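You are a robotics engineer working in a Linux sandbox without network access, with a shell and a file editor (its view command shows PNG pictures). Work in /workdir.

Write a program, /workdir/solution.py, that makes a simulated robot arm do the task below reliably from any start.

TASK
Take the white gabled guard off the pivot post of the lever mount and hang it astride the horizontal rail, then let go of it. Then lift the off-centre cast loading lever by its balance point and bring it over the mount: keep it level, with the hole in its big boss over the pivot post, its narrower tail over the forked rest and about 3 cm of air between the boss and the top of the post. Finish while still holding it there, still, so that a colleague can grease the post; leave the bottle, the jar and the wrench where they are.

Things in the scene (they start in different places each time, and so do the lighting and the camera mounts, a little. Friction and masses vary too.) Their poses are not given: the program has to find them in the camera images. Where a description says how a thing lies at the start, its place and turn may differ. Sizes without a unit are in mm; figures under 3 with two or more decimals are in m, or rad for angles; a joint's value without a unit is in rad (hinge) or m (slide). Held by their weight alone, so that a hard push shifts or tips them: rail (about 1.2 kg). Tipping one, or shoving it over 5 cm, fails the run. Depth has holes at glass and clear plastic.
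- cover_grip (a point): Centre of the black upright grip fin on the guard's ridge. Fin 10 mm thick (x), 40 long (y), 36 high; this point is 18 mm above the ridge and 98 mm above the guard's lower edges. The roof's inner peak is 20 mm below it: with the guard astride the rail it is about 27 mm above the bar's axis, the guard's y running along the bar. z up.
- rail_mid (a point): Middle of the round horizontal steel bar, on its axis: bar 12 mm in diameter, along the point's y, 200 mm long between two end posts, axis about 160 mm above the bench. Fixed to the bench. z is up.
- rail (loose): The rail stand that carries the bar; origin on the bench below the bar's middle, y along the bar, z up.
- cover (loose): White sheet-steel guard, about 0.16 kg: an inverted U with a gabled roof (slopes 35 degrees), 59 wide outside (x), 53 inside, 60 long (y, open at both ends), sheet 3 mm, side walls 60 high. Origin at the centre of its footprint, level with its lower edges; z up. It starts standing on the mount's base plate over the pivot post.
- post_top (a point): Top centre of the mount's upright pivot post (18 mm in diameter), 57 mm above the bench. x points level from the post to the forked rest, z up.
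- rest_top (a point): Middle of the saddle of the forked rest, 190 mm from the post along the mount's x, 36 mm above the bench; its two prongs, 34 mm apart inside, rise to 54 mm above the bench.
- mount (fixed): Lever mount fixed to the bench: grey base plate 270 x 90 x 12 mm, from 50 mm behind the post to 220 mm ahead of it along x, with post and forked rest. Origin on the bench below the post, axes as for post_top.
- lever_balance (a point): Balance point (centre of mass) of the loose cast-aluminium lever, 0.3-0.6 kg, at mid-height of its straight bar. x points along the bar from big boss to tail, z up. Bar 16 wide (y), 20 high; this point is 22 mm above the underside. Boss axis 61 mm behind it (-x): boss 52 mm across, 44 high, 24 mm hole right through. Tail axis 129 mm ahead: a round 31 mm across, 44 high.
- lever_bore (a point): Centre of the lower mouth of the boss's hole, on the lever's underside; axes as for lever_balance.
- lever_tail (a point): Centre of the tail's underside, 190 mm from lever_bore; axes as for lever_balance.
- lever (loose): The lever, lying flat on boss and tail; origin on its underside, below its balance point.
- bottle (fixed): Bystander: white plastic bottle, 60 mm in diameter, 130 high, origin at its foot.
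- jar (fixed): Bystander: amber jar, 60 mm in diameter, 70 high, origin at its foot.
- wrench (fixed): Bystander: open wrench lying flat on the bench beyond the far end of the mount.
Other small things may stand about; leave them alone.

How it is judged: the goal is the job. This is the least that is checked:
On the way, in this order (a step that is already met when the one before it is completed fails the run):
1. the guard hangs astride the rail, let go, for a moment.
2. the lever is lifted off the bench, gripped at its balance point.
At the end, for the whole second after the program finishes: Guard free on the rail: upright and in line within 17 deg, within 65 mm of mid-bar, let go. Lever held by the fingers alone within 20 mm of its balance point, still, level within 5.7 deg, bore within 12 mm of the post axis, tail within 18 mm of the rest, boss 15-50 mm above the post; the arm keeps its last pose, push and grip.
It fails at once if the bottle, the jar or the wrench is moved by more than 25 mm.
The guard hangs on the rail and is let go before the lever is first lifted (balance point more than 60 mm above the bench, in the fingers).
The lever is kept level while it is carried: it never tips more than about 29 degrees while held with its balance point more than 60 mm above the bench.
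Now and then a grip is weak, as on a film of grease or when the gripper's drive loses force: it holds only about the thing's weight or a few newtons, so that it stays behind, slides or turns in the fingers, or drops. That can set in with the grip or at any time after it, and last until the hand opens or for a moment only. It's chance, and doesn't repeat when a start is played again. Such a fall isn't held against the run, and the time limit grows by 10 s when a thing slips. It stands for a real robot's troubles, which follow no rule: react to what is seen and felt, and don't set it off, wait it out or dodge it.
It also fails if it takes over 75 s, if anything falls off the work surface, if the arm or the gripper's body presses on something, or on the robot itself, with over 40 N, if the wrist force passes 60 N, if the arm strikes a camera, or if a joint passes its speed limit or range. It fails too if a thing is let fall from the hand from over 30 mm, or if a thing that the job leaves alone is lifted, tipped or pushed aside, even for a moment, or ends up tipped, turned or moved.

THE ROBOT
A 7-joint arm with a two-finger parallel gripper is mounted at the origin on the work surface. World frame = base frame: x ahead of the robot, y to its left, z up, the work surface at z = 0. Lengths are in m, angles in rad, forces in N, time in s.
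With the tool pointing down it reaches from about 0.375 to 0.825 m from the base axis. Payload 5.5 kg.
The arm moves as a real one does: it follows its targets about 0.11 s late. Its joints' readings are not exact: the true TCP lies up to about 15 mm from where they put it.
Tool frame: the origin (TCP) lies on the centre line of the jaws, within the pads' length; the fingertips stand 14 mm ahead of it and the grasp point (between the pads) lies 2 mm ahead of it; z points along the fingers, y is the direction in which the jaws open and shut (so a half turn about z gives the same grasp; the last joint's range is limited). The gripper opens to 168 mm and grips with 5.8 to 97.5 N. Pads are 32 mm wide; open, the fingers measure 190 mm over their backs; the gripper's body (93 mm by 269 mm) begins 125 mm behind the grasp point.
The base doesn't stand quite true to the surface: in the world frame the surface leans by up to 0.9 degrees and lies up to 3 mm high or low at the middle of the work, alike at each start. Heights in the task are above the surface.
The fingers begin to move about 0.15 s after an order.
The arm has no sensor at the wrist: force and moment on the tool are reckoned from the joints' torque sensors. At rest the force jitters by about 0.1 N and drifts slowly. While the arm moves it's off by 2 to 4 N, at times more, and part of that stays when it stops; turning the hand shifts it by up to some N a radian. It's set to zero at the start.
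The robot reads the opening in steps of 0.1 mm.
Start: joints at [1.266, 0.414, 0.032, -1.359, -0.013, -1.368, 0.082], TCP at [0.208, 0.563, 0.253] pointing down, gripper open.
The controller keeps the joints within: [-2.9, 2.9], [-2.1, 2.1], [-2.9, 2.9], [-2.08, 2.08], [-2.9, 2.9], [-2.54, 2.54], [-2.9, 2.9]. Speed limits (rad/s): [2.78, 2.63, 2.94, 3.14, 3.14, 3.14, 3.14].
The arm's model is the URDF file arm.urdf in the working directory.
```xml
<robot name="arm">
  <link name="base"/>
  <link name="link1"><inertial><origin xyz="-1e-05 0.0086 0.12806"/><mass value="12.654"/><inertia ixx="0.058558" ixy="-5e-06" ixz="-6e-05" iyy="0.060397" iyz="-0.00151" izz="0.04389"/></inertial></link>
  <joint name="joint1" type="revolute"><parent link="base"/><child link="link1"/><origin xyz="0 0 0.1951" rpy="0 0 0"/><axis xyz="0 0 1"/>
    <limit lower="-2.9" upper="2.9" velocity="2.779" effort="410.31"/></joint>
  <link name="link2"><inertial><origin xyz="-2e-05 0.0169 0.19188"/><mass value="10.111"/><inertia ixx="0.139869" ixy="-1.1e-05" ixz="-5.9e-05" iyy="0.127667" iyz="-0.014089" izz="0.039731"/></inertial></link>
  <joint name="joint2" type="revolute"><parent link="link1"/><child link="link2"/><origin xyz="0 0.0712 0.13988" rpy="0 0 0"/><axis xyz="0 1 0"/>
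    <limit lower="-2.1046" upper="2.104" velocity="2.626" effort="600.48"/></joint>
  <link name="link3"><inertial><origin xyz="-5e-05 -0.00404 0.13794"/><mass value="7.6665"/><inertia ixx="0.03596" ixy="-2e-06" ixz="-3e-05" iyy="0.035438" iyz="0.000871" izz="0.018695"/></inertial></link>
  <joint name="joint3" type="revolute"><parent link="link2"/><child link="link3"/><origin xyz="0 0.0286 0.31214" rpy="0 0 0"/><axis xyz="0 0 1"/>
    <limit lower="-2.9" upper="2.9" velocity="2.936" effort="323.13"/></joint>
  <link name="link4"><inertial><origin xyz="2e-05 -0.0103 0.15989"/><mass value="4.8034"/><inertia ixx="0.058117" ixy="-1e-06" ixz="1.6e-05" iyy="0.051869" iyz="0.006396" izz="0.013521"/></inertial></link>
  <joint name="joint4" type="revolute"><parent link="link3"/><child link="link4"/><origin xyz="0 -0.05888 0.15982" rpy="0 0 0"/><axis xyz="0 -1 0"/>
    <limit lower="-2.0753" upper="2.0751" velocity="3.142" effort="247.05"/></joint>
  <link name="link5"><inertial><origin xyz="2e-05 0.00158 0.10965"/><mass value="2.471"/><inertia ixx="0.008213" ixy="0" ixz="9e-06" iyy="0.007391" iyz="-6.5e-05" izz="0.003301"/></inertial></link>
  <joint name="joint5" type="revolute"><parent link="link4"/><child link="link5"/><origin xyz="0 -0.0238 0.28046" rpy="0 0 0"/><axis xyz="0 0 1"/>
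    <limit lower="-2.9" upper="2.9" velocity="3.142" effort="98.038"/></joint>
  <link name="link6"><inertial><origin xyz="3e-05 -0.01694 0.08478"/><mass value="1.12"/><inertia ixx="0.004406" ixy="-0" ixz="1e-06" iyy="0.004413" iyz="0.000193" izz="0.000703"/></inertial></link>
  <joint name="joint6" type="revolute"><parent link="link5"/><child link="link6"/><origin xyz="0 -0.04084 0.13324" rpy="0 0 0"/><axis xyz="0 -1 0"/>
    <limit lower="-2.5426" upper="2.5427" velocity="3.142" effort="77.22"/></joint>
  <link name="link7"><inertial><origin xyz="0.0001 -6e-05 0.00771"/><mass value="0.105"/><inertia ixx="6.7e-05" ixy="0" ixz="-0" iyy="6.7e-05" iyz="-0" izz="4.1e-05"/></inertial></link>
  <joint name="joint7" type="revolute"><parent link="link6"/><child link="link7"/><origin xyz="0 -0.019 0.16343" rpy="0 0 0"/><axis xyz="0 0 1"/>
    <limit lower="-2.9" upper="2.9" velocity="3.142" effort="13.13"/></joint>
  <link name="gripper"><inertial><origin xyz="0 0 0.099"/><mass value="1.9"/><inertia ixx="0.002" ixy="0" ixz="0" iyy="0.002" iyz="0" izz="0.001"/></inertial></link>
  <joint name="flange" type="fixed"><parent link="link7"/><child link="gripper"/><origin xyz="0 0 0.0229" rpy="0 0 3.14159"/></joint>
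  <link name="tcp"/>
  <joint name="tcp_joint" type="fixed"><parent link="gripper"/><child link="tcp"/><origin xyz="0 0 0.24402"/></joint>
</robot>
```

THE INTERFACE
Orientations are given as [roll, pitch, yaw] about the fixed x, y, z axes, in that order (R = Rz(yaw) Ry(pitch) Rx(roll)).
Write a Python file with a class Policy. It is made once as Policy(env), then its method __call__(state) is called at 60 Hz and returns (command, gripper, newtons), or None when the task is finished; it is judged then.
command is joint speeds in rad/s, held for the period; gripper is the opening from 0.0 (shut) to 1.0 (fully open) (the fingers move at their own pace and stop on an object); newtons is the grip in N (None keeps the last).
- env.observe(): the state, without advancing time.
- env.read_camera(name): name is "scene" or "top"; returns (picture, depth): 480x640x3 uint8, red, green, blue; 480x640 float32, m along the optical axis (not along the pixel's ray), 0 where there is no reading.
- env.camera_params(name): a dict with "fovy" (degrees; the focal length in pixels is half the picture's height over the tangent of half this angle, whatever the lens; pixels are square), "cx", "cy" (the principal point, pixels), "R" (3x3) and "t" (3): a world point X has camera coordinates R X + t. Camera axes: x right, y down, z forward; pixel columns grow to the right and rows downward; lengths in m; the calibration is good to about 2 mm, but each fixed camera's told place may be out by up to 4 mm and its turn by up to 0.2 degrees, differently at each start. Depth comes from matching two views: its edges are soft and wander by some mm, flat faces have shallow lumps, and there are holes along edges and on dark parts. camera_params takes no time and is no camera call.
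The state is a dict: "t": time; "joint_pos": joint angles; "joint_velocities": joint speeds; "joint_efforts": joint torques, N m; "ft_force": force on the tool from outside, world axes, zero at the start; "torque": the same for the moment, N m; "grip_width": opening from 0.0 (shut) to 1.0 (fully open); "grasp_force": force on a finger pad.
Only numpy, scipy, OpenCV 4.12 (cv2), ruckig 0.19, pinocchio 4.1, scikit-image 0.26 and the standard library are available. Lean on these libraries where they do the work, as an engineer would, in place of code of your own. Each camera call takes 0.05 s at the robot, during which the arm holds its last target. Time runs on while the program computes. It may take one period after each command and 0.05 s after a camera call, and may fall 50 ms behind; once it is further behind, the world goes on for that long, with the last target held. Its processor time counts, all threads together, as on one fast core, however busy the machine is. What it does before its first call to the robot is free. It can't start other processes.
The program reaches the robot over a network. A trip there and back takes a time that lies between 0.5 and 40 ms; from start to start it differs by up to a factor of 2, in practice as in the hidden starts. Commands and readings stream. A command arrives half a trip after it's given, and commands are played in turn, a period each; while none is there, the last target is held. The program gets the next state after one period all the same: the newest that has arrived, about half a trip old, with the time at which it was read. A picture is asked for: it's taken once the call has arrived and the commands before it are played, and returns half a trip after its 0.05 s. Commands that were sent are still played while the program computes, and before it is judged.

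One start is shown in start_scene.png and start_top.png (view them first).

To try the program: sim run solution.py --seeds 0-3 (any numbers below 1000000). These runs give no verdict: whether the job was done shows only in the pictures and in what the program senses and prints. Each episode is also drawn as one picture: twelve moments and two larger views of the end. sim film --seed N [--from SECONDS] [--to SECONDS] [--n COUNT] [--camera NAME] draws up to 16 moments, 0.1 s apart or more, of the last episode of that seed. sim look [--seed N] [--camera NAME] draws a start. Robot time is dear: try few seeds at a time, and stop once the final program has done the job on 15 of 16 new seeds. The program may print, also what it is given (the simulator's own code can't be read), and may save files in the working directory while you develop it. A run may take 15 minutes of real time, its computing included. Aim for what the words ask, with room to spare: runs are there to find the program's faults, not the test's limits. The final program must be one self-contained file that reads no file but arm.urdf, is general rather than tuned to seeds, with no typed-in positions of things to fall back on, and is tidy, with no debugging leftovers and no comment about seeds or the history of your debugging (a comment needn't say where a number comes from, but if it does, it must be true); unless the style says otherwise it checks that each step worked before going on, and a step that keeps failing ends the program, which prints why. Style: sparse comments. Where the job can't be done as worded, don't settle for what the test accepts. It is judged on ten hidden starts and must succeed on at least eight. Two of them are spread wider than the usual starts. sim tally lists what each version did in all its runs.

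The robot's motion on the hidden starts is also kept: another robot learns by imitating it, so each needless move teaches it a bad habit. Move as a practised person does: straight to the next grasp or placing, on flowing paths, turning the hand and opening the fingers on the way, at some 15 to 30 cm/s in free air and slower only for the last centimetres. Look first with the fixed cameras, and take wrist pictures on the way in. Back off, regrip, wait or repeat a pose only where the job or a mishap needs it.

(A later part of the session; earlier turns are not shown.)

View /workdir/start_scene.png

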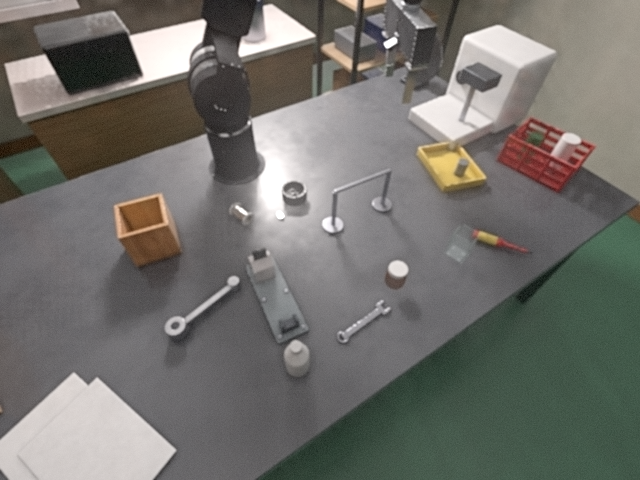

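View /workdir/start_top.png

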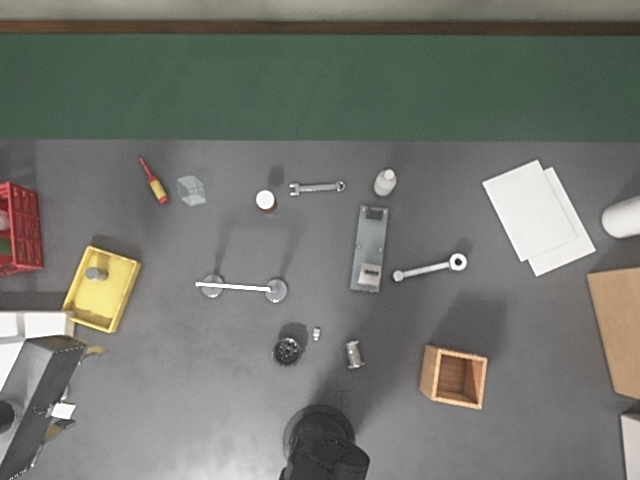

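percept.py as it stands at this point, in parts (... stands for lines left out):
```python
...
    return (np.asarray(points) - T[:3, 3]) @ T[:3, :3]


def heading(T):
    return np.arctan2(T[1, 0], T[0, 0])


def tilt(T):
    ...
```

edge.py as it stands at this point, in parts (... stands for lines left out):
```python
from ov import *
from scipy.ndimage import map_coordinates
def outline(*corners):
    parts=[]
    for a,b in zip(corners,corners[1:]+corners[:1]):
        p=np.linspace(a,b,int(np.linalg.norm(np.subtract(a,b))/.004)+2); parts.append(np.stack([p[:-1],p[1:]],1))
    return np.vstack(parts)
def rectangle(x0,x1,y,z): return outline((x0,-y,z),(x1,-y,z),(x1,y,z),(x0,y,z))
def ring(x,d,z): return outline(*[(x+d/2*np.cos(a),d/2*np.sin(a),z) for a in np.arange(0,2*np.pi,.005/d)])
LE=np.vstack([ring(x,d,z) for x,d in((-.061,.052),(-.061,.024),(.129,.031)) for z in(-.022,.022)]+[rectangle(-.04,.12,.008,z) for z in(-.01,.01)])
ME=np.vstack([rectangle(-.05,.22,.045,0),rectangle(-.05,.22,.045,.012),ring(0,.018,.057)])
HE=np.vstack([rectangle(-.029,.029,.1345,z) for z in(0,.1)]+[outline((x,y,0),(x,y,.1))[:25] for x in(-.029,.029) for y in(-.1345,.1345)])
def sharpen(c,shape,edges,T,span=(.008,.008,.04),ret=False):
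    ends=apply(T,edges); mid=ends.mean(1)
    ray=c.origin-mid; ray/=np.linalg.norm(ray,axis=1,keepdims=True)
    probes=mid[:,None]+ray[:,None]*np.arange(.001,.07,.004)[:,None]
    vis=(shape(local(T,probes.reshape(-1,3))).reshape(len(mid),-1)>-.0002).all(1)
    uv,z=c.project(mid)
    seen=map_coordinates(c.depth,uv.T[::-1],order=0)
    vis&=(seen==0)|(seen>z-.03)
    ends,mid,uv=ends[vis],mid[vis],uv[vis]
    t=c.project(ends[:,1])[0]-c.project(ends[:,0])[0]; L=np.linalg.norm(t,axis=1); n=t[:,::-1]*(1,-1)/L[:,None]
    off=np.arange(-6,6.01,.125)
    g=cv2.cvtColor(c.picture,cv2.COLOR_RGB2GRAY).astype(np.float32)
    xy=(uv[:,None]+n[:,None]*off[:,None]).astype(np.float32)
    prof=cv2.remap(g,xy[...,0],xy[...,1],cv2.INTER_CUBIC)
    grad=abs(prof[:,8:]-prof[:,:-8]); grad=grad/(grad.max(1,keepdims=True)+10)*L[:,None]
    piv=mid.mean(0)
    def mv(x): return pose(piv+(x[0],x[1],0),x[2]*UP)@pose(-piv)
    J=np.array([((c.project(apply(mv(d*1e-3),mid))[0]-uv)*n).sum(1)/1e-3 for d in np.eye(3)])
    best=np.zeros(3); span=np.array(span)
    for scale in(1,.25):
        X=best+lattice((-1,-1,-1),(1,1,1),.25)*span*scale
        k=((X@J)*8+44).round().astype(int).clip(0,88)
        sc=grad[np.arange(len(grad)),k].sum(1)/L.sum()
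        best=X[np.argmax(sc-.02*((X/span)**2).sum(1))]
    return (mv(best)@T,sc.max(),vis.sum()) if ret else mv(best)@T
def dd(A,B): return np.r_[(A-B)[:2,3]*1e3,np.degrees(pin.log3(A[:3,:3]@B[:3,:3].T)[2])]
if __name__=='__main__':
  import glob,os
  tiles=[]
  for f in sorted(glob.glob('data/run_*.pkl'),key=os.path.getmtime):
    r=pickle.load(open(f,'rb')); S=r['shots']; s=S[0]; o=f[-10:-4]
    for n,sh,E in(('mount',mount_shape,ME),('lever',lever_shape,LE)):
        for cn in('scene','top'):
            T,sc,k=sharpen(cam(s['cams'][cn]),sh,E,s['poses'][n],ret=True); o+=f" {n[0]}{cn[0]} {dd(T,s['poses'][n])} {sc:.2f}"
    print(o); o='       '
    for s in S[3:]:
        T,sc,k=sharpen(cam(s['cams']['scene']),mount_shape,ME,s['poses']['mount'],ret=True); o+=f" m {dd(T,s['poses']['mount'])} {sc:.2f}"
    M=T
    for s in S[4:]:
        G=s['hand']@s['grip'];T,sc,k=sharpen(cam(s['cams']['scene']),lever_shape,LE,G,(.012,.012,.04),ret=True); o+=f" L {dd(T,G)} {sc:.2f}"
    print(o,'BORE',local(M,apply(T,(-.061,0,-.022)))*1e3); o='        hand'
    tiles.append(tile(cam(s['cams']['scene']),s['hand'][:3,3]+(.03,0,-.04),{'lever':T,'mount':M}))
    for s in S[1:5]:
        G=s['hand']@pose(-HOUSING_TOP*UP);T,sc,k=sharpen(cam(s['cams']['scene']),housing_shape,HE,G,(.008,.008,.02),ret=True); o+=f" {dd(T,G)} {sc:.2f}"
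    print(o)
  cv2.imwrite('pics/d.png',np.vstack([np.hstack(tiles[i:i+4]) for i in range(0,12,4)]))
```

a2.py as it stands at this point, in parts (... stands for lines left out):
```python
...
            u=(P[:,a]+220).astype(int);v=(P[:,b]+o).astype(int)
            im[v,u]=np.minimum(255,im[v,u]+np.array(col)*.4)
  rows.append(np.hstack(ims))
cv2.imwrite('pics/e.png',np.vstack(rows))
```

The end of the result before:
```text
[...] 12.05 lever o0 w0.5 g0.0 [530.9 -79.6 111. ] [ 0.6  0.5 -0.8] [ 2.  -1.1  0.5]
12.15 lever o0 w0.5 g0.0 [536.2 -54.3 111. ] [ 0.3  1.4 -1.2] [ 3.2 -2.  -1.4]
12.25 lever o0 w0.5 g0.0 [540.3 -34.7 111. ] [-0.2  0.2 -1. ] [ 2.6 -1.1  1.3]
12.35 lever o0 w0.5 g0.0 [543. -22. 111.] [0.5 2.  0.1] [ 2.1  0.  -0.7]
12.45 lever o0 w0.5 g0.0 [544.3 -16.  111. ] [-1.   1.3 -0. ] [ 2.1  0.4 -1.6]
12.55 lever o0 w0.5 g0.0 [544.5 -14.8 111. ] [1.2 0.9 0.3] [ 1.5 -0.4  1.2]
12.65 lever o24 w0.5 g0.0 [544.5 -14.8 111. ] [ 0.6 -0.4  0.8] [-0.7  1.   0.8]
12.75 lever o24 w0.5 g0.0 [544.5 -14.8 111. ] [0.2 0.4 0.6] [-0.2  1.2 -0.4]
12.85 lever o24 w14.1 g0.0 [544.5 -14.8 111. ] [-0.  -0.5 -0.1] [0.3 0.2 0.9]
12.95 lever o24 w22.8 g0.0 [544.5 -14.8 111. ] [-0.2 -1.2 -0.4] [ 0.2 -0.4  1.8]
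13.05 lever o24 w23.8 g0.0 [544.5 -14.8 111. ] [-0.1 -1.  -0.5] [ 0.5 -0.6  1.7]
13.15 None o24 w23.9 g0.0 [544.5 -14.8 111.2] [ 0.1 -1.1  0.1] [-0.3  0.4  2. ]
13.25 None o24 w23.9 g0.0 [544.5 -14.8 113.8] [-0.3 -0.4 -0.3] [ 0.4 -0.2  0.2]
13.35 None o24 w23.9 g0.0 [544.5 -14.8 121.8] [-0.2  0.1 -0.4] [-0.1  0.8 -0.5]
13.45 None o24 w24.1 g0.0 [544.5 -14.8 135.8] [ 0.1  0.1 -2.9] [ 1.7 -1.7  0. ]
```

```bash
cd /workdir; cat > slips.py <<'E'
import sys,pickle,numpy as np,glob,os
for f in (sys.argv[1:] or sorted(glob.glob('data/run_*.pkl'),key=os.path.getmtime)):
    r=pickle.load(open(f,'rb')); out=[]
    for n in('guard','lever'):
        L=[(st['t'],st['grasp_force'],st['grip_width']*168,p[2]*1e3) for st,q,o,h,p in r['log'] if h==n and o==0]
        if not L: continue
        L=np.array(L); F=L[:5,1].max(); bad=(L[:,1]<.85*F)|(abs(L[:,2]-L[3,2])>.6); bad[:3]=False
        if bad.any():
            i=bad.argmax(); gone=L[:,2]<L[3,2]-3
            out.append(f'{n} onset +{L[i,0]-L[0,0]:.2f}s dz {L[i,3]-L[0,3]:.0f} n {bad.sum()} F {L[i:i+9,1].round().tolist()} gone {(L[gone.argmax(),0]-L[i,0]).round(2) if gone.any() else None}')
    if out: print(f[-10:-4],*out,sep='\n    ')
E
python3 slips.py; python3 slips.py data/old/*; python3 - <<'E'
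from ov import *
r=pickle.load(open('data/run_945200.pkl','rb')); s=r['shots'][0]
cv2.imwrite('pics/d.png',np.hstack([tile(cam(s['cams'][c]),s['poses']['guard'][:3,3],{k:s['poses'][k] for k in('guard','mount','rail')},s=6) for c in('top','scene')]))
E
```

View /workdir/pics/d.png

```text
e6e229
    lever onset +0.20s dz 9 n 119 F [30.0, 18.0, 13.0, 12.0, 11.0, 11.0, 10.0, 10.0, 10.0] gone 0.23
212468
    guard onset +0.20s dz 9 n 55 F [23.0, 17.0, 15.0, 14.0, 13.0, 13.0, 13.0, 13.0, 13.0] gone 0.27
dad287
    guard onset +0.18s dz 7 n 44 F [23.0, 13.0, 10.0, 9.0, 8.0, 8.0, 8.0, 8.0, 7.0] gone 0.28
    lever onset +0.40s dz 44 n 122 F [36.0, 0.0, 0.0, 0.0, 0.0, 0.0, 0.0, 0.0, 0.0] gone 0.02
0aa331
    guard onset +0.20s dz 9 n 209 F [30.0, 17.0, 12.0, 10.0, 9.0, 9.0, 9.0, 9.0, 9.0] gone 0.27
45ec62
    lever onset +0.85s dz 87 n 6 F [46.0, 33.0, 28.0, 26.0, 25.0, 24.0, 60.0, 60.0, 60.0] gone None
4e0cbc
    guard onset +0.32s dz 28 n 4 F [23.0, 17.0, 15.0, 14.0, 40.0, 40.0, 40.0, 40.0, 40.0] gone None
```

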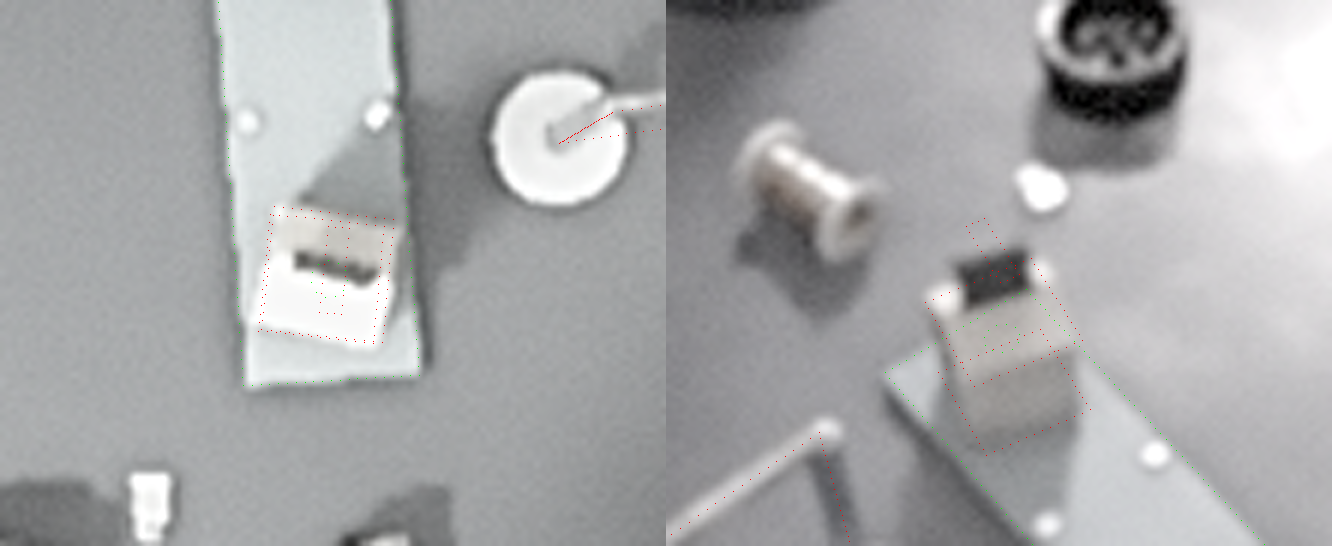

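```bash
cd /workdir; cp solution.py v1.py; python3 - <<'E'
s=open('v1.py').read()
head=s[:s.index('def hand_points')]
head=head.replace("from scipy.optimize import least_squares\n","from scipy.optimize import least_squares\nfrom scipy.spatial import cKDTree\n")
head=head.replace('''CLEARANCE = 0.018
ATTEMPTS = 4

SLIDE = (0.02, 0.02, 0, 0, 0, 0.2)
FREE = (0.02, 0.02, 0.02, 0.3, 0.3, 0.3)


class Failure(Exception):
    pass
''','''FIRM, SOFT = 40.0, 12.0
CLEARANCE = 0.022
MISHAPS = 6
HANG_HEIGHT = 0.027
HOLD_POINT = (0.061, 0, 0.057 + 0.03 + 0.022)

# How far a pose may move in a fit, along and about the thing's own axes.
SLIDE = (0.02, 0.02, 0, 0, 0, 0.2)
FREE = (0.02, 0.02, 0.02, 0.3, 0.3, 0.3)
NUDGE = (0.009, 0.009, 0, 0, 0, 0.04)


class Failure(Exception):
    pass


class Mishap(Exception):
    """A step went wrong in a way that another try can mend."""
''')
head=head.replace('''def raised(T, height):''','''def moved(T, step):
    return T @ pose(step[:3], step[3:])


def difference(A, B):
    step = between(A, B)
    return np.r_[step[:3, 3], pin.log3(step[:3, :3])]


def raised(T, height):''')
head=head.replace('''def angle(T):
    return np.linalg.norm(pin.log3(T[:3, :3]))
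''','''def heading(T):
    return np.arctan2(T[1, 0], T[0, 0])
''')
head=head.replace('''HALF_TURN = pose(rotvec=np.pi * UP)
''','''HALF_TURN = pose(rotvec=np.pi * UP)
QUARTER_TURN = pose(rotvec=np.pi / 2 * UP)
FROM_ABOVE = pose(0.002 * UP, (np.pi, 0, 0))
''')
mid=s[s.index('def cells(points)'):s.index('class Thing:')].replace("        self.mismatch = mismatch\n","")
cam=s[s.index('class Camera:'):s.index('def profile(')].rstrip()
prof=s[s.index('def profile('):s.index('class Arm:')]
out=head+'''def outline(*corners):
    """Short segments along a closed polygon."""
    sides = [np.linspace(a, b, int(np.linalg.norm(np.subtract(a, b)) / 0.004) + 2)
             for a, b in zip(corners, corners[1:] + corners[:1])]
    return np.vstack([np.stack([p[:-1], p[1:]], 1) for p in sides])


def rectangle(x0, x1, y, z):
    return outline((x0, -y, z), (x1, -y, z), (x1, y, z), (x0, y, z))


def ring(x, diameter, z):
    angles = np.arange(0, 2 * np.pi, 0.005 / diameter)
    return outline(*[(x + diameter / 2 * np.cos(a), diameter / 2 * np.sin(a), z) for a in angles])


GUARD_EDGES = [rectangle(-0.0295, 0.0295, 0.03, z)[abs(rectangle(-0.0295, 0.0295, 0.03, z)[:, :, 0]).min(1) > 0.029]
               for z in (-0.098, -0.0387)]
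GUARD_EDGES += [outline((-0.0295, y, -0.098), (-0.0295, y, -0.0387), (0, y, -0.018), (0.0295, y, -0.0387),
                        (0.0295, y, -0.098))[:-16] for y in (-0.03, 0.03)]
GUARD_EDGES += [outline((x, -0.02, -0.02), (x, 0.02, -0.02), (x, 0.02, 0.018), (x, -0.02, 0.018))
                for x in (-0.005, 0.005)]
LEVER_EDGES = [ring(x, d, z) for x, d in ((-0.061, 0.052), (-0.061, 0.024), (0.129, 0.031)) for z in (-0.022, 0.022)]
LEVER_EDGES += [rectangle(-0.04, 0.12, 0.008, z) for z in (-0.01, 0.01)]
MOUNT_EDGES = [rectangle(-0.05, 0.22, 0.045, z) for z in (0, 0.012)] + [ring(0, 0.018, 0.057)]


def hand_points(opening):
    """Points on the fingers, the housing and the wrist, in the tool frame."""
    finger = np.vstack([lattice((-0.016, 0, -0.02), (0.016, 0.011, 0.014), 0.012),
                        lattice((-0.02, 0.02, -0.123), (0.02, 0.02, -0.035), 0.02),
                        lattice((-0.02, 0.05, -0.123), (0.02, 0.05, -0.123), 0.02)]) + (0, opening / 2, 0)
    wrist = lattice((-1, -1, -1), (1, 1, 1), 2 / 3)
    return np.vstack([finger, finger * (1, -1, 1),
                      lattice((-0.03, -0.135, -0.135), (0.03, 0.135, -0.135), 0.02),
                      lattice((-0.03, -0.135, -0.245), (0.03, 0.135, -0.19), 0.06),
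                      lattice((-0.064, -0.015, -0.135), (-0.064, 0.015, -0.135), 0.02),
                      lattice((-0.035, -0.035, -0.36), (0.035, 0.035, -0.28), 0.04),
                      0.12 * wrist / np.linalg.norm(wrist, axis=1, keepdims=True) - 0.43 * UP])


def fit(shape, points, guess, spread, reach=0.02, count=1200):
    """Refine a pose so that the points near it lie on the shape or on the bench."""
    points = points[(abs(points - guess[:3, 3]) < 0.26).all(1)]
    points = points[shape(local(guess, points)) < reach]
    points = points[np.linspace(0, len(points) - 1, min(count, len(points))).astype(int)]
    axes = np.diag(spread)[np.nonzero(spread)]

    def errors(x):
        gap = np.minimum(shape(local(moved(guess, x @ axes), points)), abs(points[:, 2])) / 0.004
        return np.r_[gap / (1 + gap ** 2) ** 0.25, x]

    return moved(guess, least_squares(errors, np.zeros(len(axes)), method="lm", ftol=1e-4, max_nfev=80).x @ axes)


'''+mid+'''class Thing:
    def __init__(self, name, shape, low, high, edges=None):
        self.name, self.shape = name, shape
        self.edges = edges and np.vstack(edges)
        points = lattice(low, high, 0.004)
        self.skin = points[abs(shape(points)) < 0.002]
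        self.hull = self.skin[np.unique((self.skin / 0.012).round(), axis=0, return_index=True)[1]]
        self.pose = None

    def without(self, points, margin=0.012):
        near = np.flatnonzero((abs(points - self.pose[:3, 3]) < 0.25).all(1))
        return np.delete(points, near[self.shape(local(self.pose, points[near])) < margin], axis=0)

    def resting(self, T):
        """The pose moved up or down so that the thing just touches the bench."""
        return raised(T, -apply(T, self.skin)[:, 2].min())


'''+cam.replace("self.lean = self.depth = self.picture = None","self.lean = self.depth = self.grey = None").replace('''        self.picture, self.depth = self.env.read_camera(self.name)
''','''        picture, self.depth = self.env.read_camera(self.name)
        self.grey = cv2.cvtColor(picture, cv2.COLOR_RGB2GRAY).astype(np.float32)
''')+'''

    def sample(self, image, points):
        uv, depth = self.project(points)
        u, v = uv.round().astype(int).clip(0, (639, 479)).T
        return image[v, u], depth

    def support(self, thing, T):
        """The share of the thing at this pose that the depth confirms, less the share it sees through."""
        seen, depth = self.sample(self.depth, apply(T, thing.hull))
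        behind = (seen - depth)[(seen > 0) & (seen > depth - 0.08)]
        return ((abs(behind) < 0.01).sum() - (behind > 0.015).sum()) / max(len(behind), 0.3 * len(depth))

    def fin_contrast(self, T):
        fin, _ = self.sample(self.grey, apply(T, lattice((0, -0.016, 0), (0, 0.016, 0.012), 0.004)))
        sheet, _ = self.sample(self.grey, apply(T, lattice((-0.02, -0.02, -0.05), (0.02, 0.02, -0.05), 0.01)))
        return 1 - fin.mean() / sheet.mean()

    def align(self, thing, T, span):
        """Move a pose, within span, until the thing's edges lie on the picture's, which are sharper than the depth's."""
        ends = apply(T, thing.edges)
        middles = ends.mean(1)
        sight = self.origin - middles
        sight /= np.linalg.norm(sight, axis=1, keepdims=True)
        probes = middles[:, None] + sight[:, None] * np.arange(0.001, 0.07, 0.003)[:, None]
        exposed = (thing.shape(local(T, probes.reshape(-1, 3))).reshape(len(ends), -1) > -0.0002).all(1)
        seen, depth = self.sample(self.depth, middles)
        ends = ends[exposed & ((seen == 0) | (seen > depth - 0.03))]
        if len(ends) < 30:
            return T
        middles = ends.mean(1)
        uv = self.project(middles)[0]
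        tangent = self.project(ends[:, 1])[0] - self.project(ends[:, 0])[0]
        length = np.linalg.norm(tangent, axis=1, keepdims=True) + 1e-6
        normal = tangent[:, ::-1] * (1, -1) / length
        across = (uv[:, None] + normal[:, None] * (np.arange(-60, 61) / 8)[:, None]).astype(np.float32)
        grey = cv2.remap(self.grey, across[..., 0], across[..., 1], cv2.INTER_CUBIC)
        strength = abs(grey[:, 8:] - grey[:, :-8])
        strength *= length / length.sum() / (strength.max(1, keepdims=True) + 10)
        axes = np.diag(span)[np.nonzero(span)]
        own = local(T, middles)
        shifts = np.array([((self.project(apply(moved(T, a), own))[0] - uv) * normal).sum(1) for a in axes])
        grid = np.indices([7] * len(axes)).reshape(len(axes), -1).T / 3 - 1
        best = np.zeros(len(axes))
        for scale in (1, 0.33, 0.11):
            tries = best + scale * grid
            index = (tries @ shifts * 8 + 56.5).astype(int).clip(0, 112)
            score = strength[np.arange(len(uv)), index].sum(1) - 0.02 * (tries ** 2).sum(1)
            best = tries[score.argmax()]
        return moved(T, best @ axes)


'''+prof+'''class Arm:
    """Kinematics in the bench frame. Joint 3, which swivels the elbow, is chosen and not solved for."""

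    def __init__(self):
        self.model = pin.buildModelFromUrdf("arm.urdf")
        self.data = self.model.createData()
        self.tcp = self.model.getFrameId("tcp")
        self.base = np.eye(4)

    def forward(self, q):
        pin.framesForwardKinematics(self.model, self.data, np.asarray(q))
        return self.base @ self.data.oMf[self.tcp].homogeneous

    def inverse(self, T, q, swivel, rounds=8):
        q = q.copy()
        q[2] = swivel
        for _ in range(rounds):
            error = difference(self.forward(q), T)
            if abs(error).max() < 1e-4:
                return q, True
            J = pin.computeFrameJacobian(self.model, self.data, q, self.tcp, pin.LOCAL)
            J[:, 2] = 0
            step = J.T @ np.linalg.solve(J @ J.T + 1e-5 * np.eye(6), error)
            q += step / max(1, abs(step).max() / 0.5)
        return q, False

    def posture(self, T):
        """Joints for a pose, with the elbow swivelled only as far as the joints' ranges demand."""
        wrist = apply(T, -0.43 * UP)
        azimuth = np.arctan2(wrist[1], wrist[0])
        seed = np.array([azimuth, 0.5, 0, -1.5, 0, -1.1, wrap(azimuth - heading(T))])
        for swivel in (0, 0.2, -0.2, 0.4, -0.4, 0.6, -0.6, 0.8, -0.8, 1, -1, 1.2, -1.2):
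            q, reached = self.inverse(T, seed, swivel, 14)
            q[6] = wrap(q[6])
            if not reached or q[3] > -0.3 or q[5] > -0.3:
                return None
            if (abs(q) < JOINT_LIMITS - (0.1, 0.1, 0.1, 0.02, 0.1, 0.1, 0.12)).all():
                return q
        return None

    def track(self, q, poses, swivels):
        path = [q]
        for T, swivel in zip(poses, swivels):
            q, reached = self.inverse(T, 2 * path[-1] - path[max(0, len(path) - 2)], swivel)
            if not reached or (abs(q) > JOINT_LIMITS - 0.005).any() or abs(q - path[-1]).max() > 2.3 * DT:
                return None
            path.append(q)
        return np.array(path)

    def line(self, q, goal, speed):
        start = self.forward(q)
        step = difference(start, goal)
        progress = profile(max(np.linalg.norm(step[:3]), 0.25 * np.linalg.norm(step[3:])), speed, 0.7)
        return self.track(q, [moved(start, s * step) for s in progress], np.full(len(progress), q[2]))

    def crossing(self, q0, q1):
        """The hand's pose as a function of progress between two postures, and the move's length."""
        start, goal = self.forward(q0), self.forward(q1)
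        a, b = start[:3, 3], goal[:3, 3]
        length = max(np.linalg.norm((b - a)[:2]), (abs(q1 - q0) * (0.3, 0, 0.3, 0, 0.3, 0, 0.2)).max())
        if min(tilt(start), tilt(goal)) < np.pi - 0.4:
            return lambda s: self.forward(q0 + s * (q1 - q0)), max(length, 0.3 * abs(q1 - q0).max())
        rough = (q1 - q0) @ (1, 0, 1, 0, 0, 0, -1)
        turn = rough + wrap(heading(goal) - heading(start) - rough)
        lean = pin.log3(pin.exp3(-turn * UP) @ goal[:3, :3] @ start[:3, :3].T)
        middle = (a + b) / 2 * (1, 1, 0)
        inner = min(0.45, np.hypot(*a[:2]), np.hypot(*b[:2]))
        bow = middle * max(0, inner / np.linalg.norm(middle) - 1)

        def along(s):
            T = pose(a + s * (b - a) + 4 * s * (1 - s) * bow)
            T[:3, :3] = pin.exp3(s * turn * UP) @ pin.exp3(s * lean) @ start[:3, :3]
            return T

        return along, max(length, 0.35 * np.linalg.norm(lean))

    def arch(self, q0, goal, body, heights):
        """A path that rises, crosses and descends in one flow, as low as body can pass over heights."""
        q1 = self.posture(goal)
        if q1 is None:
            return None
        along, length = self.crossing(q0, q1)
        cross = profile(length, 0.28, 0.7)
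        ticks = np.arange(0, len(cross), 3)
        ticks = ticks[np.minimum(cross[ticks], 1 - cross[ticks]) * length > 0.004]
        floor = []
        for s in cross[ticks]:
            T = along(s)
            swept = apply(T, body)
            floor.append((heights[cells(swept)] - swept[:, 2]).max() + T[2, 3] + CLEARANCE)
        floor = np.array(floor)
        z0, z1 = self.forward(q0)[2, 3], goal[2, 3]
        peak = max(floor.max(initial=0), z0, z1)
        rise, fall = profile(peak - z0, 0.2, 0.9), profile(peak - z1, 0.2, 0.7)
        risen = np.searchsorted(z0 + rise * (peak - z0), floor - 1e-6)
        fallen = np.searchsorted(fall * (peak - z1), peak - floor + 1e-6)
        cross_at = (risen - ticks).max(initial=0)
        fall_at = (cross_at + ticks - fallen)[floor > z1].max(initial=0)
        fall_at = max(fall_at, len(rise) - 6, cross_at + len(cross) - len(fall))

        def delayed(progress, delay):
            return np.interp(np.arange(fall_at + len(fall)) - delay, np.arange(len(progress)), progress, left=0)

        progress = delayed(cross, cross_at)
        poses = np.array([along(s) for s in progress])
        poses[:, 2, 3] = z0 + delayed(rise, 0) * (peak - z0) - delayed(fall, fall_at) * (peak - z1)
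        return self.track(q0, poses, q0[2] + progress * (q1[2] - q0[2]))


'''
open('part1.py','w').write(out)
E
cat > part2.py <<'E'
class Policy:
    def __init__(self, env):
        self.arm = Arm()
        self.guard = Thing("guard", guard_shape, (-0.03, -0.03, -0.098), (0.03, 0.03, 0.018), GUARD_EDGES)
        self.lever = Thing("lever", lever_shape, (-0.087, -0.026, -0.022), (0.145, 0.026, 0.022), LEVER_EDGES)
        self.mount = Thing("mount", mount_shape, (-0.05, -0.045, 0), (0.22, 0.045, 0.057), MOUNT_EDGES)
        self.rail = Thing("rail", rail_shape, (-0.035, -0.135, -0.16), (0.035, 0.135, 0.01))
        self.things = (self.guard, self.lever, self.mount, self.rail)
        turns = np.radians(np.arange(0, 360, 7.5))
        self.templates = {
            self.mount: Template(covered_mount_shape, 0, 0.003, 0.025, 0.01, turns),
            self.lever: Template(lever_shape, 0.022, 0.01, 0.06, 0.01, turns),
            self.rail: Template(bar_shape, 0.16, 0.12, 0.15, 0.03, turns[:24]),
            self.guard: Template(guard_shape, 0.11, 0.06, 0.13, 0.01, turns[:24]),
        }
        self.env = env
        self.cameras = self.scene, self.top = Camera(env, "scene"), Camera(env, "top")
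        self.state = env.observe()
        self.q = np.array(self.state["joint_pos"])
        self.home = self.arm.forward(self.q)
        self.opening, self.force = STROKE, FIRM
        self.target = self.guard
        self.held = self.grip = self.width = self.clutter = self.clutter_points = None
        self.script = self.job()

    def __call__(self, state):
        self.state = state
        try:
            speeds = next(self.script)
        except StopIteration:
            return None
        except Failure as why:
            print(f"Stopped: {why}.")
            return None
        return speeds, self.opening / STROKE, self.force

    # Seeing

    def survey(self):
        for camera in self.cameras:
            camera.shoot()
        for camera in self.cameras:
            camera.level()
        self.arm.base = pose(MIDDLE, -(self.scene.lean + self.top.lean) / 2) @ pose(-MIDDLE)
        oblique, above = (camera.points() for camera in self.cameras)
        crisp = np.vstack([camera.points(crisp=True) for camera in self.cameras])
        heights = height_map(np.vstack([above, crisp]))
        walls = widen(height_map(crisp[abs(crisp[:, 2] - 0.075) < 0.035]), 0.015) > 0
        spans = np.where(walls, 0, height_map(np.vstack([above, oblique])))
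        for thing, relief in ((self.mount, heights), (self.lever, heights), (self.rail, spans)):
            thing.pose = self.templates[thing].find(relief, thing.name, (0, 0), 0.33, 0.87)
        guess = self.templates[self.guard].find(heights, "guard", self.mount.pose[:2, 3], 0, 0.04)

        # The guard is nearly square, so its black fin decides between two headings.
        guesses = [fit(guard_shape, above[above[:, 2] > 0.03], T, SLIDE) for T in (guess, guess @ QUARTER_TURN)]
        self.guard.pose = max(guesses, key=self.top.fin_contrast)
        shifts = []
        for thing in (self.guard, self.mount, self.lever):
            views = []
            for camera in (self.top, self.scene):
                T = fit(thing.shape, self.points_of(thing, camera), thing.pose, SLIDE, count=700)
                thing.pose = camera.align(thing, T, NUDGE if thing is not self.guard else (0.006, 0.006, 0, 0, 0, 0.15))
                views.append(thing.pose[:3, 3])
            shifts.append(views[1] - views[0])
        self.top.origin += np.mean(shifts, axis=0)
        self.measure_rail()

        clutter = crisp[(crisp[:, 2] > 0.012) & (crisp[:, 2] < 0.35)]
        clutter = clutter[box(local(self.hand(), clutter), (0, 0, -0.1), (0.2, 0.34, 0.3)) > 0]
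        for thing in self.things:
            clutter = thing.without(clutter, 0.018)
        self.clutter_points, self.clutter = clutter, height_map(clutter)

    def measure_rail(self):
        points = np.vstack([self.points_of(self.rail, camera) for camera in self.cameras])
        self.rail.pose = fit(rail_shape, points[points[:, 2] > 0.03], self.rail.pose, SLIDE)

    def points_of(self, thing, camera, T=None):
        """Points around a thing, less those on the hand and on its neighbours."""
        T = thing.pose if T is None else T
        points = camera.points(apply(T, thing.hull.mean(0)), 0.17)
        points = points[thing.shape(local(T, points)) < 0.04]
        finger = mirrored(local(self.hand(), points)) - (0, self.gap() / 2, 0)
        points = points[box(finger, (0, 0.012, -0.055), (0.046, 0.03, 0.15)) > 0]
        for other in self.things:
            if other is not thing and other is not self.held:
                points = other.without(points, 0.008)
        return points

    def hand(self):
        return self.arm.forward(self.state["joint_pos"])

    def look(self):
        """Take a picture and, if it shows the housing well, correct the arm's place by it."""
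        self.scene.shoot()
        self.state = self.env.observe()
        expected = self.hand() @ pose(-HOUSING_TOP * UP)
        points = self.scene.points(expected[:3, 3], 0.15, step=2)
        points = points[abs(local(expected, points)[:, 2]) < 0.085]
        seen = fit(housing_shape, points, expected, (0.01, 0.01, 0.01, 0, 0, 0), reach=0.025, count=800)
        if (abs(housing_shape(local(seen, points))) < 0.005).sum() > 300:
            self.arm.base = seen @ np.linalg.inv(expected) @ self.arm.base

    def confirm(self, thing, spread=SLIDE):
        """Whether the last picture shows the thing about where it should be; if so, refine its pose."""
        T = fit(thing.shape, self.points_of(thing, self.scene), thing.pose, spread, count=500)
        T = self.scene.align(thing, T, NUDGE)
        if self.scene.support(thing, T) < 0.2 or np.linalg.norm(difference(thing.pose, T)[:3]) > 0.025:
            return False
        thing.pose = T
        return True

    def locate(self, thing):
        """Find a fallen thing, however it lies, in the last pictures of both cameras."""
        def loose(points):
            points = points[(points[:, 2] > 0.012) & (points[:, 2] < 0.215) & (np.hypot(*points.T[:2]) > 0.25)]
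            for other in self.things:
                if other is not thing:
                    points = other.without(points, 0.012)
            return points[cKDTree(self.clutter_points).query(points, distance_upper_bound=0.012)[0] > 1]

        crisp = loose(np.vstack([camera.points(crisp=True) for camera in self.cameras]))
        counts = np.zeros(GRID_SHAPE, np.float32)
        np.add.at(counts, cells(crisp), 1)
        densest = GRID_ORIGIN + CELL * np.array(cv2.minMaxLoc(cv2.GaussianBlur(counts, (0, 0), 5))[3][::-1])
        size = np.ptp(thing.hull, axis=0).max()
        crisp = crisp[np.linalg.norm(crisp[:, :2] - densest, axis=1) < 0.85 * size]
        if len(crisp) < 120:
            return None
        centre = crisp.mean(0)
        points = loose(np.vstack([camera.points(centre, size) for camera in self.cameras]))
        points = points[cKDTree(crisp).query(points)[0] < 0.015]

        def score(T):
            explained = np.exp(-(thing.shape(local(T, points)) / 0.005) ** 2).mean()
            return explained + np.mean([0.5 * c.support(thing, T) + 0.3 * (thing is self.guard) * c.fin_contrast(T)
                                        for c in self.cameras])

        if thing is self.guard:
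            lies, yaws = [(0, 0, 0), (np.pi / 2, 0, 0), (0, 1.97, 0)], np.radians(np.arange(0, 360, 45))
        else:
            axis = np.linalg.svd(crisp[:, :2] - centre[:2], full_matrices=False)[2][0]
            lies, yaws = [(0, 0, 0), (np.pi / 2, 0, 0)], np.arctan2(axis[1], axis[0]) + np.array([0, np.pi])
        found = []
        for lie in lies:
            for yaw in yaws:
                T = pose(rotvec=yaw * UP) @ pose(rotvec=lie)
                hull = apply(T, thing.hull)
                T[:3, 3] = *(centre - hull.mean(0))[:2], max(np.percentile(crisp[:, 2], 98) - hull[:, 2].max(),
                                                             -hull[:, 2].min())
                found.append(fit(thing.shape, points, T, FREE, reach=0.05, count=250))
        T = max((fit(thing.shape, points, T, FREE) for T in sorted(found, key=score)[-3:]), key=score)
        if score(T) < 0.65:
            return None
        flat = thing.resting(pose(T[:3, 3], heading(T) * UP))
        if abs(T[2, 3] - flat[2, 3]) < 0.006 and tilt(T) < 0.25 and abs(T[2, 0]) < 0.04 + 0.2 * (thing is self.guard):
            T = flat
        return self.scene.align(thing, T, NUDGE) if tilt(T) < 0.4 else T

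    def hanging(self):
        off = between(self.rail.pose, self.guard.pose)
        near = (abs(off[:3, 3] - HANG_HEIGHT * UP) < (0.015, 0.055, 0.012)).all()
        return near and tilt(off) < 0.27 and abs(off[0, 0]) > np.cos(0.27)

    def obstacles(self, margin, but=None):
        known = [apply(t.pose, t.skin) for t in self.things if t is not self.held and t is not but]
        return widen(np.maximum(self.clutter, height_map(np.vstack(known))), margin)

    # Moving

    def gap(self):
        return self.state["grip_width"] * STROKE

    def body(self):
        points = hand_points(self.width if self.held else self.opening)
        return np.vstack([points, apply(self.grip, self.held.hull)]) if self.held else points

    def follow(self, path, wary=True, soft_from=np.inf):
        """Play a joint path. It halts on a knock, a drop or, if wary, a grip that has lost its force."""
        if path is None:
            raise Failure(f"the arm cannot reach with the {self.target.name}")
        tick, rate, trouble = 0.0, 1.0, None
        calm = np.array(self.state["ft_force"])
        while tick < len(path) - 1:
            if tick >= soft_from:
                self.force = SOFT
            weak = self.held and wary and self.force == FIRM and self.state["grasp_force"] < 0.8 * FIRM
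            if self.held and self.gap() < self.width - 0.003:
                trouble = f"the {self.held.name} slipped out"
            calm += 0.03 * (self.state["ft_force"] - calm)
            if np.linalg.norm(self.state["ft_force"] - calm) > 28:
                trouble = "the hand met something"
            rate = min(1.0, rate + (-0.125 if weak or trouble else 0.08))
            if rate <= 0:
                raise Mishap(trouble or f"the grip on the {self.held.name} is weak")
            tick = min(tick + rate, len(path) - 1)
            i = min(int(tick), len(path) - 2)
            q = path[i] + (tick - i) * (path[i + 1] - path[i])
            speeds, self.q = (q - self.q) / DT, q
            yield speeds

    def wait(self, seconds):
        yield from self.follow(np.tile(self.q, (round(seconds / DT) + 1, 1)))

    def glide(self, goal, speed=0.1):
        yield from self.follow(self.arm.line(self.q, goal, speed))

    def route(self, goal):
        return self.arm.arch(self.q, goal, self.body(), self.obstacles(0.02))

    def travel(self, goal):
        yield from self.follow(self.route(goal))

    def land(self, path, wary=True):
        """End a path with a soft grip, so that a thing which touches early slides instead of pressing."""
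        heights = np.array([self.arm.forward(q)[2, 3] for q in (() if path is None else path)])
        high = np.flatnonzero(heights > heights[-1:] + 0.045)
        yield from self.follow(path, wary, high.max(initial=0))

    def easiest(self, thing, plans, opening):
        """Of (grasp, next pose) pairs, the clear and reachable one that turns the joints least."""
        heights, hand = self.obstacles(0.005, but=thing), hand_points(opening)
        options = []
        for plan in plans:
            points = apply(plan[0], hand)
            postures = [self.arm.posture(T) for T in plan]
            if (points[:, 2] > heights[cells(points)]).all() and all(q is not None for q in postures):
                effort = abs(np.diff([self.q, *postures], axis=0)) @ (1, 1, 3, 1, 1, 1, 1)
                options.append((effort.sum(), plan))
        return min(options, key=lambda option: option[0])[1] if options else None

    def free_places(self, thing, T, body, step=0.02):
        """Copies of a pose, nearest first, at which the thing and the hand's body have room on the bench."""
        heights = self.obstacles(0.025, but=thing)
        places = lattice((0.3, -0.5, 0), (0.7, 0.5, 0), step)
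        places = places[abs(np.linalg.norm(places, axis=1) - 0.55) < 0.12]
        shifts = (places - T[:3, 3]) * (1, 1, 0)
        shifts = shifts[np.argsort(np.linalg.norm(shifts, axis=1))]
        hull = apply(T, thing.hull)
        # The wrench, too flat to show in the depth, lies beyond the far end of the mount.
        shifts = shifts[hull[:, 0].max() + shifts[:, 0] < apply(self.mount.pose, (0.2, 0, 0))[0]]
        points = np.vstack([hull, body])[::2]
        clear = (heights[cells(points + shifts[:, None])] < points[:, 2] + 0.003).all(1)
        return [pose(shift) @ T for shift in shifts[clear]]

    # Grasping

    def approach(self, grasp, opening):
        self.opening = opening
        step = difference(self.arm.forward(self.q), grasp)
        if np.linalg.norm(step[:3]) > 0.012 or np.linalg.norm(step[3:]) > 0.2:
            yield from self.travel(raised(grasp, 0.045))
            self.look()

    def seize(self, thing, grasp, width):
        if abs(difference(self.arm.forward(self.q), grasp) / (1, 1, 1, 15, 15, 15)).max() > 0.003:
            yield from self.glide(grasp)
        self.opening, self.force = 0.0, FIRM
        for _ in range(70):
            yield np.zeros(7)
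            if self.state["grasp_force"] > 0.9 * FIRM:
                break
        if abs(self.gap() - width) > 0.004:
            raise Mishap(f"the fingers did not close squarely on the {thing.name}")
        self.held, self.width, self.grip = thing, self.gap(), between(self.hand(), thing.pose)

    def release(self):
        self.opening = max(self.gap(), 0.015) + 0.035
        self.held = None
        for _ in range(40):
            yield np.zeros(7)
            if self.gap() > self.opening - 0.022:
                break

    def put(self, place, wary=True):
        thing = self.held
        yield from self.land(self.route(raised(place, 0.002) @ np.linalg.inv(self.grip)), wary)
        thing.pose = place
        yield from self.release()

    # The job

    def job(self):
        self.survey()
        mishaps = 0
        while True:
            try:
                if mishaps:
                    yield from self.recover()
                while not self.hanging():
                    self.target = self.guard
                    yield from self.hang_guard() if tilt(self.guard.pose) < 0.5 else self.right_guard()
                self.target = self.lever
                yield from self.present_lever()
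                return
            except Mishap as what:
                mishaps += 1
                print(f"At {self.state['t']:.1f} s {what}.")
                if mishaps > MISHAPS:
                    raise Failure(f"{mishaps} tries went wrong, the last because {what}")

    def hang_guard(self):
        guard = self.guard
        hung = raised(self.rail.pose, HANG_HEIGHT)
        grips = [QUARTER_TURN @ turn @ FROM_ABOVE for turn in (np.eye(4), HALF_TURN)]
        plan = self.easiest(guard, [(guard.pose @ g, hung @ h) for g in grips for h in grips], 0.05)
        if plan is None:
            raise Failure("the guard's fin cannot be reached")
        grasp, place = plan
        yield from self.approach(grasp, 0.05)
        yield from self.seize(guard, grasp, 0.01)
        yield from self.travel(raised(place, 0.1))

        self.look()
        expected = self.hand() @ self.grip
        seen = fit(guard_shape, self.points_of(guard, self.scene, expected), expected,
                   (0.005, 0.01, 0.01, 0.1, 0, 0), reach=0.03, count=500)
        slip = difference(expected, seen)
        if self.scene.support(guard, seen) < 0.2 or abs(slip[3]) > 0.3:
            raise Mishap("the guard has turned in the fingers")
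        place = raised(place, 0.006 + max(0, -slip[2] - 0.002) + 0.03 * max(0, abs(slip[3]) - 0.08))
        yield from self.land(self.arm.line(self.q, place, 0.15))
        guard.pose = hung
        yield from self.release()

    def present_lever(self):
        lever = self.lever
        if tilt(lever.pose) > 0.45:
            raise Failure("the lever lies on its side and cannot be lifted level")
        goal = self.mount.pose @ pose(HOLD_POINT)
        grips = (FROM_ABOVE, HALF_TURN @ FROM_ABOVE)
        for opening in (0.05, 0.03):
            plan = self.easiest(lever, [(lever.pose @ g, goal @ g) for g in grips], opening)
            if plan is not None:
                break
        else:
            raise Failure("the lever's balance point cannot be reached")
        grasp, place = plan
        yield from self.approach(grasp, opening)
        if not (self.confirm(self.guard, (0.01, 0.02, 0.005, 0, 0.1, 0.1)) and self.hanging()):
            self.target = self.guard
            raise Mishap("the guard is not seen on the rail")
        yield from self.seize(lever, grasp, 0.016)
        self.mount.pose = self.scene.align(self.mount, self.mount.pose, (0.003, 0.003, 0, 0, 0, 0.015))
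        goal = self.mount.pose @ pose(HOLD_POINT)

        way = (place - grasp)[:3, 3] * (1, 1, 0)
        yield from self.travel(pose(-way * 0.015 / max(0.015, np.linalg.norm(way))) @ place)
        self.measure_lever()
        for _ in range(3):
            yield from self.glide(goal @ np.linalg.inv(self.grip), 0.06)
            yield from self.wait(0.2)
            self.measure_lever()
            off = between(goal, self.hand() @ self.grip)
            ends = np.array([(-0.061, 0, 0), (0.129, 0, 0)])
            if (np.linalg.norm(apply(off, ends) - ends, axis=1) < (0.005, 0.008)).all():
                yield from self.wait(0.05)
                return
        raise Mishap("the lever does not stay put in the fingers")

    def measure_lever(self):
        """Update where the lever sits in the fingers."""
        self.look()
        hand = self.hand()
        square = np.linalg.inv(FROM_ABOVE if self.grip[0, 0] > 0 else HALF_TURN @ FROM_ABOVE)
        T = hand @ square
        slip = difference(T, fit(lever_shape, self.points_of(self.lever, self.scene, T), T,
                                 (0.01, 0.005, 0.01, 0, 0.1, 0), reach=0.025, count=400))
        if slip[2] < -0.006 or abs(slip[4]) > 0.09:
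            T = moved(T, slip)
        T = self.scene.align(self.lever, T, (0.012, 0.006, 0, 0, 0.06, 0.012))
        slip = difference(hand @ square, T)
        if self.scene.support(self.lever, T) < 0.1 or abs(slip[0]) > 0.015 or slip[2] < -0.011 or abs(slip[4]) > 0.15:
            raise Mishap("the lever has shifted in the fingers")
        if abs(slip[4]) < 0.035:
            T = moved(T, -slip * (0, 0, 0, 0, 1, 0))
        self.grip = between(hand, T)

    # Mending mishaps

    def recover(self):
        """Put down what is still held, then find out how it lies."""
        thing = self.target
        if self.held and self.gap() > self.width - 0.003:
            yield from self.put(self.refuge(), wary=False)
        else:
            yield from self.release()
            yield from self.wait(0.3)
        self.look()
        if not self.confirm(thing):
            yield from self.search(thing)

    def refuge(self):
        """The nearest place where the held thing can be let go."""
        thing, hand = self.held, self.arm.forward(self.q)
        now = hand @ self.grip
        places = [thing.pose]
        if tilt(now) < 0.3:
            level = thing.resting(pose(now[:3, 3], heading(now) * UP))
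            body = apply(level @ np.linalg.inv(self.grip), hand_points(self.width + 0.035))
            places += self.free_places(thing, level, body)[:1]
            if thing is self.guard:
                places += [raised(self.rail.pose, HANG_HEIGHT + 0.004) @ turn for turn in (np.eye(4), HALF_TURN)]
        return min(places, key=lambda T: np.linalg.norm((T - now)[:2, 3]) + 0.2 * np.linalg.norm(difference(now, T)[3:]))

    def search(self, thing):
        """Move the arm out of both cameras' way and look for the thing."""
        hand = self.arm.forward(self.q)
        azimuth, limit = (np.arctan2(T[1, 3], T[0, 3]) for T in (hand, self.home))
        for aside in np.unique([min(azimuth + 0.85, limit), limit]):
            lookout = raised(pose(rotvec=(aside - limit) * UP) @ self.home, 0.03)
            wrist_turn = self.q[6] if tilt(hand) > np.pi - 0.4 else 0
            yield from self.travel(lookout @ pose(rotvec=np.clip(wrist_turn, -2.5, 2.5) * UP))
            for camera in self.cameras:
                camera.shoot()
            found = self.locate(thing)
            if found is not None:
                thing.pose = found
                self.measure_rail()
                return
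        raise Failure(f"the {thing.name} is lost")

    def right_guard(self):
        """Take a fallen guard across its body and stand it up, or first turn it to where that is possible."""
        guard, opening = self.guard, 0.09
        lying = guard.pose
        jaw = np.eye(3)[np.argmin(abs(lying[2, :2]))]
        down = np.cross(jaw, UP) * -np.sign(np.cross(jaw, UP) @ lying[2, :3])
        fallen = np.arctan2(-down @ lying[2, :3], lying[2, 2])
        centre = (-0.055 if jaw[0] else -0.03) * UP - 0.009 * down

        def grips(lean):
            z = np.sin(lean) * down - np.cos(lean) * UP
            G = pose(centre - 0.002 * z)
            G[:3, :3] = np.c_[np.cross(jaw, z), jaw, z]
            return G, G @ HALF_TURN

        def plans(leans, ends):
            for G in (G for lean in leans for G in grips(lean)):
                if self.easiest(guard, [(lying @ G,)], opening) is None:
                    continue
                for T in ends:
                    body = apply(T @ G, hand_points(opening))
                    for place in self.free_places(guard, T, body, 0.04)[:2]:
                        if tilt(place) < 0.1 or self.can_right(place, grips(fallen / 2)):
                            yield lying @ G, raised(place, 0.004) @ G

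        def first_passable(options):
            options = [(self.arm.posture(a), self.arm.posture(b), a, b) for a, b in options]
            options = [o for o in options if o[0] is not None and o[1] is not None]
            options.sort(key=lambda o: abs(o[0] - self.q).sum() + abs(o[1] - o[0]).sum())
            heights, hand = self.obstacles(0.02, but=guard), hand_points(opening)
            for q, _, grasp, place in options[:20]:
                body = np.vstack([hand, local(grasp, apply(lying, guard.hull))])
                if self.route(raised(grasp, 0.045)) is not None and self.arm.arch(q, place, body, heights) is not None:
                    return grasp, place

        self.opening = opening
        turns = [pose(lying[:3, 3], yaw * UP) for yaw in np.radians(np.arange(0, 360, 30))]
        leans = [lean for lean in fallen / 2 + np.array([0, 0.2, -0.2]) if lean < 1.2]
        plan = first_passable(plans(leans, [guard.resting(T) for T in turns]))
        if plan is None:
            lain = [guard.resting(T @ pose(-lying[:3, 3]) @ lying) for T in turns]
            plan = first_passable(plans(fallen + np.array([0, -0.4, 0.4]), lain))
        if plan is None:
            raise Failure("the fallen guard cannot be reached")
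        grasp, place = plan
        yield from self.approach(grasp, opening)
        yield from self.seize(guard, grasp, 0.06)
        yield from self.put(place @ between(grasp, lying))
        guard.pose = guard.resting(guard.pose)
        yield from self.wait(0.2)
        self.look()
        if not self.confirm(guard):
            yield from self.search(guard)

    def can_right(self, lying, grips):
        return self.easiest(self.guard, [(lying @ G,) for G in grips], 0.12) is not None
E
cat part1.py part2.py > solution.py
cat > t1.py <<'E'
# offline: survey on recorded first pictures, locate on recorded drops
import sys,pickle,glob,os,time,numpy as np,cv2
import solution as S
from solution import *
from ov import tile
np.set_printoptions(precision=2,suppress=True,linewidth=190)
class Env:
    def __init__(s,r): s.r=r; s.shot=r['shots'][0]
    def observe(s): return s.shot['state']
    def read_camera(s,c):
        d=s.shot['cams'][c]; s.pic=getattr(s,'pic',{})
        s.pic[c]=d['picture'] if 'picture' in d else np.dstack([d['grey'].astype(np.uint8)]*3); return s.pic[c],d['depth']
    def camera_params(s,c): return s.r['params'][c]
def tl(P,c,X,poses,**k):
    c.picture=P.env.pic[c.name]; return tile(c,X,poses,**k)
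def grid(T,n,name='pics/d.png'):
    while len(T)%n: T.append(T[0]*0)
    cv2.imwrite(name,np.vstack([np.hstack(T[i:i+n]) for i in range(0,len(T),n)]))
def start(f):
    r=pickle.load(open(f,'rb')); e=Env(r); P=Policy(e); t=time.time(); P.survey(); P.dt=time.time()-t; return r,e,P
if __name__=='__main__':
    G=[];T=[]
    for f in sorted(glob.glob('data/drop/run_*.pkl'))+sorted(glob.glob('data/old/run_*.pkl')):
        r,e,P=start(f); g=P.guard.pose
        print(f[-10:-4],round(P.dt,2),'fin',np.array([P.top.fin_contrast(g),P.top.fin_contrast(g@QUARTER_TURN)]),'rel',local(P.mount.pose,g[:3,3])*1e3,'sup',np.array([P.scene.support(t,t.pose) for t in P.things]),end=' ')
        G.append(np.hstack([tl(P,c,g[:3,3]-(0,0,.04),{'guard':g},w=50,h=56) for c in P.cameras]))
        if 'drop' in f:
            e.shot=r['shots'][-1]; P.state=e.observe(); [c.shoot() for c in P.cameras]
            print('absent',np.array([P.scene.support(t,t.pose) for t in P.things[:2]]),end=' ')
            # two things fell in these test runs: find one, then the other
            P.lever.pose=raised(P.lever.pose,1);P.guard.pose=raised(P.guard.pose,1)
            for th in(P.guard,P.lever,P.guard,P.lever):
                t=time.time(); F=P.locate(th); t=time.time()-t
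                if F is not None: th.pose=F
            print([(round(np.degrees(tilt(th.pose))),round(th.pose[2,3],3),round(P.scene.support(th,th.pose),2)) for th in P.things[:2]],round(t,2),end='')
            T.append(np.hstack([tl(P,c,th.pose[:3,3],{th.name:th.pose},w=w,h=80,s=3) for th,w in((P.guard,60),(P.lever,96)) for c in P.cameras]))
        print()
    grid(G,4,'pics/e.png'); grid(T,2)
E
mkdir -p data/drop; mv data/run_* data/drop/; OMP_NUM_THREADS=1 python3 t1.py
```

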